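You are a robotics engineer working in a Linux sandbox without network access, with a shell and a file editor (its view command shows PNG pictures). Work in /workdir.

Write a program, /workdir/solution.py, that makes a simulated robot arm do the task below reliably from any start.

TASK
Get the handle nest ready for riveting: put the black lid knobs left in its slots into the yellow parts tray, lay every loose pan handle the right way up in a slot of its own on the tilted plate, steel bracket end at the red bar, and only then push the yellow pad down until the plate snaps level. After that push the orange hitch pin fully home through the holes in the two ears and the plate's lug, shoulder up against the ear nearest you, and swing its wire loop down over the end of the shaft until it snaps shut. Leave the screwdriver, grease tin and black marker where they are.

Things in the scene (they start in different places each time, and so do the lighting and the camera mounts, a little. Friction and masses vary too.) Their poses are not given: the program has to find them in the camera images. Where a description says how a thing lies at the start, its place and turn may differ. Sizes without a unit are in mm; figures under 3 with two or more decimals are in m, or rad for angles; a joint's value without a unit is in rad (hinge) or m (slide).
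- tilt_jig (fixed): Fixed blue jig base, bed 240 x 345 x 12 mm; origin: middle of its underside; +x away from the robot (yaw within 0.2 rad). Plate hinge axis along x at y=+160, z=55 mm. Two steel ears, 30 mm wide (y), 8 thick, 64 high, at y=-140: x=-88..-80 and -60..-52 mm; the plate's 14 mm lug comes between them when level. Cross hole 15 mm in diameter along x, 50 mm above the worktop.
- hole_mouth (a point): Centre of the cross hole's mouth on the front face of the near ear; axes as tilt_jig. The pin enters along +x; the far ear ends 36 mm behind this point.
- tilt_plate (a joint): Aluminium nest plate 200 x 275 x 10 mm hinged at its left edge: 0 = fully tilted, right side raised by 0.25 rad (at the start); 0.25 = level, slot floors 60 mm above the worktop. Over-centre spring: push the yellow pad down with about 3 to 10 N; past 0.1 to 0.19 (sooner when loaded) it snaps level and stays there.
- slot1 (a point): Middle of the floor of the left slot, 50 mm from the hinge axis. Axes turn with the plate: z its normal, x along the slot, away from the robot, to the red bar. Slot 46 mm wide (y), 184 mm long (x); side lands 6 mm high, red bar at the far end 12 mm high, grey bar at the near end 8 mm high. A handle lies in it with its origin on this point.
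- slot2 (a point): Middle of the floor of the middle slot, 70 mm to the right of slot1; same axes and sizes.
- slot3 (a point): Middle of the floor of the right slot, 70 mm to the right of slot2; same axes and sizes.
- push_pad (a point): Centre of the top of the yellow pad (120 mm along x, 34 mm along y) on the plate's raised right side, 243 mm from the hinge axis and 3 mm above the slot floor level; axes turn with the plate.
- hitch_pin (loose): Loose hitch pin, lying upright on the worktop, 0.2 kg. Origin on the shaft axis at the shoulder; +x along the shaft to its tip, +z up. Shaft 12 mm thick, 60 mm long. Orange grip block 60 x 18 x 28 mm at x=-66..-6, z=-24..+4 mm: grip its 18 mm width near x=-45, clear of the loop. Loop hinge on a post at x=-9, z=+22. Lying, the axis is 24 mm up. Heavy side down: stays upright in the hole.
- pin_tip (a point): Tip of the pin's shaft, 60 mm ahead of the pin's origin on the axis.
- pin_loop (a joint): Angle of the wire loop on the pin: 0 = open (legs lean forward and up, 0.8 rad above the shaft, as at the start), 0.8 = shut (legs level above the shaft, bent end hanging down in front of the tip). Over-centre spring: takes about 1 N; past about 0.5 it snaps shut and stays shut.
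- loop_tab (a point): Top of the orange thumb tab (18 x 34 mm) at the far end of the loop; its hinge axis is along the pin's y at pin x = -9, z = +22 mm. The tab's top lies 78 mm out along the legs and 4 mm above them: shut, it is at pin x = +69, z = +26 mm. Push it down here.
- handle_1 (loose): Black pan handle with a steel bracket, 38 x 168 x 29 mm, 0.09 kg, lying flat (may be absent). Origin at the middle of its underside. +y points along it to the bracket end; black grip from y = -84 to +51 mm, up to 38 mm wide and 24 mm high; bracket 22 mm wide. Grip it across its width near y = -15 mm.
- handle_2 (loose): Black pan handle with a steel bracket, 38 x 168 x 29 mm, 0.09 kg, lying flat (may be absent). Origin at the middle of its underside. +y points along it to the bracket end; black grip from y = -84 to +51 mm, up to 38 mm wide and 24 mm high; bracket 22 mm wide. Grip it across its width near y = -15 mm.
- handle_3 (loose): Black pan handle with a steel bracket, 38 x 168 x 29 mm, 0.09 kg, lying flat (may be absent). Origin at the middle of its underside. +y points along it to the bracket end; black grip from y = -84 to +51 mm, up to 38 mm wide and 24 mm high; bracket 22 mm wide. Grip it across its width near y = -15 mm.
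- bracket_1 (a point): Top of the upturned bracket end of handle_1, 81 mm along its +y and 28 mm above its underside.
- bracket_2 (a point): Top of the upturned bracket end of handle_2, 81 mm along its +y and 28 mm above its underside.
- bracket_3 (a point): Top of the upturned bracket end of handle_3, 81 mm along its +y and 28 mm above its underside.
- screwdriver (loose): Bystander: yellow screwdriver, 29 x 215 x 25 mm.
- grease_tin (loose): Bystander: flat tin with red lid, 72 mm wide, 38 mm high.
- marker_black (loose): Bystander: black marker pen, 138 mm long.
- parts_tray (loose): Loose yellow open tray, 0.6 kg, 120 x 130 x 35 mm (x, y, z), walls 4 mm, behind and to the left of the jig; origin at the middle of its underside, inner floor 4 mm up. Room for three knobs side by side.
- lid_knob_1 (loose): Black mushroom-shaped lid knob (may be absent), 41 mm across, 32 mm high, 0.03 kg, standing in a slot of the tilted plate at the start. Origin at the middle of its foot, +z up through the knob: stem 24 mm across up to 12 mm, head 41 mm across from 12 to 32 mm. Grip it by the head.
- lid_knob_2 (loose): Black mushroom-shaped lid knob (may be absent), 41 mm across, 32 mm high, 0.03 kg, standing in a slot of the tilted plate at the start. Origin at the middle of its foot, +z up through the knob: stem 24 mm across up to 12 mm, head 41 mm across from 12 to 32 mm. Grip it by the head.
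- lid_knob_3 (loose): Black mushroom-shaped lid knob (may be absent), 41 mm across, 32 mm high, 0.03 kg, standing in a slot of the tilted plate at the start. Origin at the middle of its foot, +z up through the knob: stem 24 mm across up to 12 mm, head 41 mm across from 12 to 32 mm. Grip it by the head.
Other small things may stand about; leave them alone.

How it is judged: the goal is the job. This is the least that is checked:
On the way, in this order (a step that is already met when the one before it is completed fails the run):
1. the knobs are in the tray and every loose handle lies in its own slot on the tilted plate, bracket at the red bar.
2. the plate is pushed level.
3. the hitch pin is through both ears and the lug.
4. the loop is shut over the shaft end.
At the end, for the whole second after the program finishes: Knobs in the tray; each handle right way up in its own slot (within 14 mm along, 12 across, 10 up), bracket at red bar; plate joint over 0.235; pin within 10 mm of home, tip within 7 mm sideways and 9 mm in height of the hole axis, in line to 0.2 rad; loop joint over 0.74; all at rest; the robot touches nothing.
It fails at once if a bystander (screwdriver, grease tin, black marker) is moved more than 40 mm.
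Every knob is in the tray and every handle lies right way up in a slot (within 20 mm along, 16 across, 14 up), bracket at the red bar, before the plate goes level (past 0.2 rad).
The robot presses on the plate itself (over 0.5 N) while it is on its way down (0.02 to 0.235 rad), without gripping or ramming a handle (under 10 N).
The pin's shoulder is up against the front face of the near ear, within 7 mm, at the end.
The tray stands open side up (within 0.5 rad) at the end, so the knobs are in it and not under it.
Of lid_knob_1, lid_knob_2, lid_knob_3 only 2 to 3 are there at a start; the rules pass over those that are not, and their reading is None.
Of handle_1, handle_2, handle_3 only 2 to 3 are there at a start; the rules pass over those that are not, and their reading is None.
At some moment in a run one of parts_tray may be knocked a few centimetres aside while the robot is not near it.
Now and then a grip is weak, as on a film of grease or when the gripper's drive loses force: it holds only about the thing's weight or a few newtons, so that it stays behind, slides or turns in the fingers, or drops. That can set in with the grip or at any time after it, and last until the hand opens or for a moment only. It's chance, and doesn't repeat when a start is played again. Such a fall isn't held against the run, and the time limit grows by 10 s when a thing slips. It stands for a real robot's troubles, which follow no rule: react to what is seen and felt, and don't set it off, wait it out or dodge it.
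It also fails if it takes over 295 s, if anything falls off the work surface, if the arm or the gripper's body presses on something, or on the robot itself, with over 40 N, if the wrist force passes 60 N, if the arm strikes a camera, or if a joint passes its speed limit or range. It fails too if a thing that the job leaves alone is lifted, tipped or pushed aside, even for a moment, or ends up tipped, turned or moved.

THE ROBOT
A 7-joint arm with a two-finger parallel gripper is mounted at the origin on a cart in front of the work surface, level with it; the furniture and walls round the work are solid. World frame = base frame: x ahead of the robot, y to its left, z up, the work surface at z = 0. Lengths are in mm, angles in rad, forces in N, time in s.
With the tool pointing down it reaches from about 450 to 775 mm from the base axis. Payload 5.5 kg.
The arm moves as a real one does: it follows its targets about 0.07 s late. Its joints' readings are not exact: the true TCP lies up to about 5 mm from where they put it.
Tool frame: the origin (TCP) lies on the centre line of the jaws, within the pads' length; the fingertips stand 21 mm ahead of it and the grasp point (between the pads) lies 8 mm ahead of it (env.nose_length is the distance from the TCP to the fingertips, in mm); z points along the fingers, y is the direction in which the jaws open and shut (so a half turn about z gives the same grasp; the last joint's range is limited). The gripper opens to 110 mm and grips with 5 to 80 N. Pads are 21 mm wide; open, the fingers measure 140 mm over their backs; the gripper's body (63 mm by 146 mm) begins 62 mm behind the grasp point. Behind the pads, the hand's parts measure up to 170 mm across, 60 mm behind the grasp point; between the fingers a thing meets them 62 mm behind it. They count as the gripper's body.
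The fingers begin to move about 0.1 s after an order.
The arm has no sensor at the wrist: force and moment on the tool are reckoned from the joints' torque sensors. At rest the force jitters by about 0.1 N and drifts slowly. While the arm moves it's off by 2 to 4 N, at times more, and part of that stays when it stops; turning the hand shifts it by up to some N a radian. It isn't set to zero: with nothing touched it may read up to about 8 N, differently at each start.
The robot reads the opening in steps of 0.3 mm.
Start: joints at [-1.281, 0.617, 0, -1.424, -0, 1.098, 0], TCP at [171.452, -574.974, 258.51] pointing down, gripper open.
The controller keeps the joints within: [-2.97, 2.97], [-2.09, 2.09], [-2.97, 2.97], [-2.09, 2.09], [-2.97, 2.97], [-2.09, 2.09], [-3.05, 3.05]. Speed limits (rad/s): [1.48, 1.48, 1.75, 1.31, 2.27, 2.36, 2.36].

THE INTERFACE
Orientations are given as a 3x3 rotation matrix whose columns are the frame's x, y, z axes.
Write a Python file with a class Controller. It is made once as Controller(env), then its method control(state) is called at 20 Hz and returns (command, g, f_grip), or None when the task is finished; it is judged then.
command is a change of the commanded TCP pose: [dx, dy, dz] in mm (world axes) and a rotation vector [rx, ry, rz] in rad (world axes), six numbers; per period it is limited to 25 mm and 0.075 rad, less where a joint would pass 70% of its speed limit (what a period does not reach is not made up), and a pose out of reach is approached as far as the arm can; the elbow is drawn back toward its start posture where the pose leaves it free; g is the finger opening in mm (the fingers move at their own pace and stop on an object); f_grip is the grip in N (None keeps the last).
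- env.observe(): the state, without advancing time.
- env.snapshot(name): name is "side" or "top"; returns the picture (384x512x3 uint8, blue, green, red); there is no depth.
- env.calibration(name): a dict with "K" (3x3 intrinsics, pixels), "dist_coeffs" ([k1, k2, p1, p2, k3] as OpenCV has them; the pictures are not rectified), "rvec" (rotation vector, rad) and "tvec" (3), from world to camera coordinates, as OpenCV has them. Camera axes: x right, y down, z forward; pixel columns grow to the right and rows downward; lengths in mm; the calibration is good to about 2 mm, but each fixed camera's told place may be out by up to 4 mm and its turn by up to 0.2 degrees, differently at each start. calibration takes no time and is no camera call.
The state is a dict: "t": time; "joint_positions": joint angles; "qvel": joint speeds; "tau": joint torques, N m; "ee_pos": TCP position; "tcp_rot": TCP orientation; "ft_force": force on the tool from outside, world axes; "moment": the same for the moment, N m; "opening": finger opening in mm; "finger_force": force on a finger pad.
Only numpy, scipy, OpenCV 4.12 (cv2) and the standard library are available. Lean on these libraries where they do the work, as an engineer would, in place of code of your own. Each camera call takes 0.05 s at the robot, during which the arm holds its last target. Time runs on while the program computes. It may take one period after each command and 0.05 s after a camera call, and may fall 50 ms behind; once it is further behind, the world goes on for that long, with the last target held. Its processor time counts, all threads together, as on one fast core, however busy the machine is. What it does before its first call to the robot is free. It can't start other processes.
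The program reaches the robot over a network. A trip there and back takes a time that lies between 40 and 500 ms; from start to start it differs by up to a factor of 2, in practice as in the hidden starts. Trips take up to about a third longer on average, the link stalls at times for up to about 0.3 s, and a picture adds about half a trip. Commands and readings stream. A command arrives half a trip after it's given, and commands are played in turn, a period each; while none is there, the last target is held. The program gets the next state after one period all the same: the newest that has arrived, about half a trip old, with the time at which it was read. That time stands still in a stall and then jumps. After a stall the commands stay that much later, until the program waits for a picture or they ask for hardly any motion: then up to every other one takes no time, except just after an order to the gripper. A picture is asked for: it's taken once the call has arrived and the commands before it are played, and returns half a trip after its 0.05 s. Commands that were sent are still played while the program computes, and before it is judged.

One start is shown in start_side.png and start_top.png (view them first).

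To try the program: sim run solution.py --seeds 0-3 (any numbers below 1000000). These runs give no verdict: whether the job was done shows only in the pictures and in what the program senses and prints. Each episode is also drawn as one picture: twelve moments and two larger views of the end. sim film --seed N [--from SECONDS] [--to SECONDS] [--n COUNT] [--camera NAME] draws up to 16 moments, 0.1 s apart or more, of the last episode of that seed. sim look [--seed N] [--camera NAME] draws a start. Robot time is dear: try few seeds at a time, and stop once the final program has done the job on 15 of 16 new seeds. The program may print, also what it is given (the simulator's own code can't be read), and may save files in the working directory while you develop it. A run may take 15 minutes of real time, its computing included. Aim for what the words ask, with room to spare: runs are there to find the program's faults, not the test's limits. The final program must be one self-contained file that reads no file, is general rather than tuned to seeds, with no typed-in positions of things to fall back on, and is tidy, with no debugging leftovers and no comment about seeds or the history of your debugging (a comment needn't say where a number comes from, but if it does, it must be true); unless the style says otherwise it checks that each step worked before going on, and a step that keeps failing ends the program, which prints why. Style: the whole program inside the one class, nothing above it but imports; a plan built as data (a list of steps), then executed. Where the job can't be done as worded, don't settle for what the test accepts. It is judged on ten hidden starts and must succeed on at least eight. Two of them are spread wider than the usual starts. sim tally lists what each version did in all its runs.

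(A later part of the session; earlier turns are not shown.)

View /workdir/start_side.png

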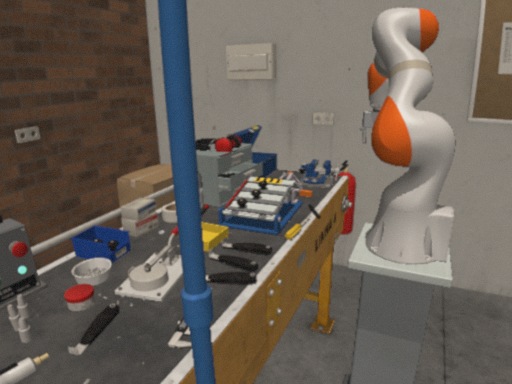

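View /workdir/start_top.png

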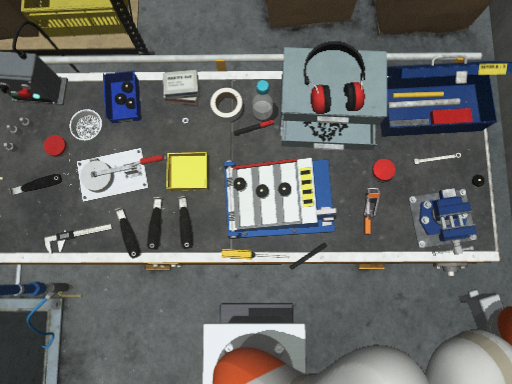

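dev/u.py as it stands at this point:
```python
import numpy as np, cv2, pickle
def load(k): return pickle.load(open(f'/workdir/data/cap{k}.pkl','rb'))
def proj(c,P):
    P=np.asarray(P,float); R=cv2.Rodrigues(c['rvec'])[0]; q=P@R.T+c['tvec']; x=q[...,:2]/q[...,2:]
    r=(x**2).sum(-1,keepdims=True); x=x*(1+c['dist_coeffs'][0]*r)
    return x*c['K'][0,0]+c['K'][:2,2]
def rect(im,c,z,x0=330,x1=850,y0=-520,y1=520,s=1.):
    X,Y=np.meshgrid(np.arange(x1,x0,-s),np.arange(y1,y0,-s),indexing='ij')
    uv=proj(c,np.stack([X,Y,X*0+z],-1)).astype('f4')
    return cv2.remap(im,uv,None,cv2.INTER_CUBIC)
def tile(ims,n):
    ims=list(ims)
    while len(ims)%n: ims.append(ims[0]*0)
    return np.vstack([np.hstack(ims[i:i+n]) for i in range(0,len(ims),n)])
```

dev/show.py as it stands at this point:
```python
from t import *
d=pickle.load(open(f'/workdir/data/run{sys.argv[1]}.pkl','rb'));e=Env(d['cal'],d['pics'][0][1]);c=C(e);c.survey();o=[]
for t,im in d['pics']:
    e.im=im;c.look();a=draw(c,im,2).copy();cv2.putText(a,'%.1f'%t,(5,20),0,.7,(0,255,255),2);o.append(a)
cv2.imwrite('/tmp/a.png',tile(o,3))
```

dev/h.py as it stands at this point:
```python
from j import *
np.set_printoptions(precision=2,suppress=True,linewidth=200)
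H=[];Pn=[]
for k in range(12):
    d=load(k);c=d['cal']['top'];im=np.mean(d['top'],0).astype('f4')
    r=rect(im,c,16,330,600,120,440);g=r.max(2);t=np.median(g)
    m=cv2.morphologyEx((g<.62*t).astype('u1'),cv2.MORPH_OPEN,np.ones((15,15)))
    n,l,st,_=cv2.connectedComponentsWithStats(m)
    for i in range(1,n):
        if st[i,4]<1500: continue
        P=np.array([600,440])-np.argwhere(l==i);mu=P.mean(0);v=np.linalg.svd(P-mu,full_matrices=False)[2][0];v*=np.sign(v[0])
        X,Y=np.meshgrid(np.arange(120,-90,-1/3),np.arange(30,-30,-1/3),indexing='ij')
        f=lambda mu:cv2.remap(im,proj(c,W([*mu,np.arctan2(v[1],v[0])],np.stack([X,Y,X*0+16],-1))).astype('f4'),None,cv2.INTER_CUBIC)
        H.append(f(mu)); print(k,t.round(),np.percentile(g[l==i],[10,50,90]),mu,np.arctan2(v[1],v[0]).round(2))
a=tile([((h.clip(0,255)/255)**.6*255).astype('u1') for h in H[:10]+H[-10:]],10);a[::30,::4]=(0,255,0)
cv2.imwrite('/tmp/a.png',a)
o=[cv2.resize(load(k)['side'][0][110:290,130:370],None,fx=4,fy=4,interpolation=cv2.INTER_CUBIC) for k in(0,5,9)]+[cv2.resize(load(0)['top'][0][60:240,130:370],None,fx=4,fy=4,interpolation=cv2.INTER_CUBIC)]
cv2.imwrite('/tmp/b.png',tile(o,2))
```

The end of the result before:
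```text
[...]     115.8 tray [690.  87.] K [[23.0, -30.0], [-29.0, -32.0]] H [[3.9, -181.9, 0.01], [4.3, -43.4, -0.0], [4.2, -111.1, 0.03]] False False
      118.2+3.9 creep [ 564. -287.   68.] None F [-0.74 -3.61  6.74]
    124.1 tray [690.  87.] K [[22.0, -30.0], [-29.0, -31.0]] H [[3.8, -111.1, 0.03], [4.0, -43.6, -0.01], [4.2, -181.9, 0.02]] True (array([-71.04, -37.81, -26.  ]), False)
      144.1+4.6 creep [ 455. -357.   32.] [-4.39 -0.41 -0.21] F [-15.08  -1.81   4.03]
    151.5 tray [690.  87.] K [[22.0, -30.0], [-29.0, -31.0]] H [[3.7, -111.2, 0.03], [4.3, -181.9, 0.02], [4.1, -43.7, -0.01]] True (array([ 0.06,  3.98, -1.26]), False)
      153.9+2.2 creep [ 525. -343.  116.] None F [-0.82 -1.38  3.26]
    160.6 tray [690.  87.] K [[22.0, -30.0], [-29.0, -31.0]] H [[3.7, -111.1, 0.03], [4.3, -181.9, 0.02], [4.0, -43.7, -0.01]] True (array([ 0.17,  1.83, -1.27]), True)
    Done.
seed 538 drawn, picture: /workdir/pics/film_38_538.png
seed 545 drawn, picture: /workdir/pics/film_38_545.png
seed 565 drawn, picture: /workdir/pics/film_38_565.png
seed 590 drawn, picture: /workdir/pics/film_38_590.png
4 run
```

```bash
cd /workdir; awk 'length>120' solution.py; grep -n -i 'seed\|debug\|pickle\|open(' solution.py; for n in $(grep -oP '^    def \K\w+' solution.py) $(grep -oP '\b[A-Z_]{3,}\b' solution.py|sort -u); do [ $(grep -cw $n solution.py) -lt 2 ] && echo unused $n; done; md5sum solution.py; sim run solution.py --seeds 1000-1003; sim run solution.py --seeds 1004-1007
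```

```text
unused __init__
unused INTER_CUBIC
unused ZYX
unused ZYZ
00cb7d1342c2fd52df61d1cee6036da9  solution.py
seed 1000: ran (169.05 s, 3.76 s of it while the program computed)
  peaks (forces smoothed over 0.04 s; joint_speed as a share of its limit): {'wrist_N': 15.62, 'joint_speed': 0.56}
  printed:
    Found 3 knobs and 2 handles.
    Done.
seed 1001: ran (169.8 s, 2.32 s of it while the program computed)
  peaks (forces smoothed over 0.04 s; joint_speed as a share of its limit): {'wrist_N': 16.52, 'joint_speed': 0.56}
  printed:
    Found 3 knobs and 2 handles.
    Done.
seed 1002: ran (179.75 s, 4.04 s of it while the program computed)
  peaks (forces smoothed over 0.04 s; joint_speed as a share of its limit): {'wrist_N': 16.64, 'joint_speed': 0.57}
  printed:
    Found 3 knobs and 3 handles.
    Done.
seed 1003: ran (167.91 s, 3.5 s of it while the program computed)
  peaks (forces smoothed over 0.04 s; joint_speed as a share of its limit): {'wrist_N': 16.33, 'joint_speed': 0.56}
  printed:
    Found 3 knobs and 2 handles.
    Done.
seed 1000 drawn, picture: /workdir/pics/film_42_1000.png
seed 1001 drawn, picture: /workdir/pics/film_42_1001.png
seed 1002 drawn, picture: /workdir/pics/film_42_1002.png
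seed 1003 drawn, picture: /workdir/pics/film_42_1003.png
4 run
seed 1004: ran (167.12 s, 4.68 s of it while the program computed)
  peaks (forces smoothed over 0.04 s; joint_speed as a share of its limit): {'wrist_N': 15.13, 'joint_speed': 0.56}
  printed:
    Found 3 knobs and 2 handles.
    Done.
seed 1005: ran (153.6 s, 2.49 s of it while the program computed)
  peaks (forces smoothed over 0.04 s; joint_speed as a share of its limit): {'wrist_N': 16.54, 'joint_speed': 0.56}
  printed:
    Found 2 knobs and 2 handles.
    Done.
seed 1006: ran (154.87 s, 2.97 s of it while the program computed)
  peaks (forces smoothed over 0.04 s; joint_speed as a share of its limit): {'wrist_N': 16.42, 'joint_speed': 0.53}
  printed:
    Found 3 knobs and 2 handles.
    Done.
seed 1007: ran (191.48 s, 2.92 s of it while the program computed)
  peaks (forces smoothed over 0.04 s; joint_speed as a share of its limit): {'wrist_N': 15.57, 'joint_speed': 0.56}
  printed:
    Found 3 knobs and 3 handles.
    Done.
seed 1004 drawn, picture: /workdir/pics/film_46_1004.png
seed 1005 drawn, picture: /workdir/pics/film_46_1005.png
seed 1006 drawn, picture: /workdir/pics/film_46_1006.png
seed 1007 drawn, picture: /workdir/pics/film_46_1007.png
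4 run
```

```bash
cd /workdir; sim run solution.py --seeds 1008-1011; sim run solution.py --seeds 1012-1015; cd dev; python3 -c "
from u import *
import glob
o=[]
for s in range(1000,1016):
    a=cv2.resize(cv2.imread(glob.glob(f'../pics/film_*_{s}.png')[0])[795:1000,95:495],None,fx=2.3,fy=2.3,interpolation=cv2.INTER_CUBIC);cv2.putText(a,str(s),(5,25),0,.8,(0,255,255),2);o.append(a)
cv2.imwrite('/tmp/a.png',tile(o[:8],2));cv2.imwrite('/tmp/b.png',tile(o[8:],2))"
```

View /tmp/a.png

View /tmp/b.png

```text
seed 1008: ran (143.82 s, 2.47 s of it while the program computed)
  peaks (forces smoothed over 0.04 s; joint_speed as a share of its limit): {'wrist_N': 15.78, 'joint_speed': 0.56}
  printed:
    Found 2 knobs and 2 handles.
    Done.
seed 1009: ran (162.82 s, 4.17 s of it while the program computed)
  peaks (forces smoothed over 0.04 s; joint_speed as a share of its limit): {'wrist_N': 16.14, 'joint_speed': 0.56}
  printed:
    Found 3 knobs and 2 handles.
    Done.
seed 1010: ran (144.08 s, 2.52 s of it while the program computed)
  peaks (forces smoothed over 0.04 s; joint_speed as a share of its limit): {'wrist_N': 15.04, 'joint_speed': 0.56}
  printed:
    Found 2 knobs and 2 handles.
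    107 s, push the plate level: the picture does not show it done.
    116 s, push the plate level: the picture does not show it done.
    125 s, push the plate level: the picture does not show it done.
    134 s, push the plate level: the picture does not show it done.
    142 s, push the plate level: the picture does not show it done.
    Stopped: 'push the plate level' failed 5 times.
seed 1011: ran (182.0 s, 4.12 s of it while the program computed)
  peaks (forces smoothed over 0.04 s; joint_speed as a share of its limit): {'wrist_N': 15.72, 'joint_speed': 0.56}
  printed:
    Found 3 knobs and 3 handles.
    Done.
seed 1008 drawn, picture: /workdir/pics/film_50_1008.png
seed 1009 drawn, picture: /workdir/pics/film_50_1009.png
seed 1010 drawn, picture: /workdir/pics/film_50_1010.png
seed 1011 drawn, picture: /workdir/pics/film_50_1011.png
4 run
seed 1012: ran (175.97 s, 2.48 s of it while the program computed)
  peaks (forces smoothed over 0.04 s; joint_speed as a share of its limit): {'wrist_N': 16.92, 'joint_speed': 0.56}
  printed:
    Found 2 knobs and 2 handles.
    Done.
seed 1013: ran (178.52 s, 2.24 s of it while the program computed)
  peaks (forces smoothed over 0.04 s; joint_speed as a share of its limit): {'wrist_N': 15.98, 'joint_speed': 0.52}
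  printed:
    Found 3 knobs and 2 handles.
    Done.
seed 1014: ran (143.56 s, 2.37 s of it while the program computed)
  peaks (forces smoothed over 0.04 s; joint_speed as a share of its limit): {'wrist_N': 16.22, 'joint_speed': 0.56}
  printed:
    Found 2 knobs and 2 handles.
    Done.
seed 1015: ran (200.85 s, 3.41 s of it while the program computed)
  peaks (forces smoothed over 0.04 s; joint_speed as a share of its limit): {'wrist_N': 27.92, 'joint_speed': 0.56}
  printed:
    Found 3 knobs and 2 handles.
    160 s, push the pin home: the pin has turned in the fingers.
    Done.
seed 1012 drawn, picture: /workdir/pics/film_54_1012.png
seed 1013 drawn, picture: /workdir/pics/film_54_1013.png
seed 1014 drawn, picture: /workdir/pics/film_54_1014.png
seed 1015 drawn, picture: /workdir/pics/film_54_1015.png
4 run
```

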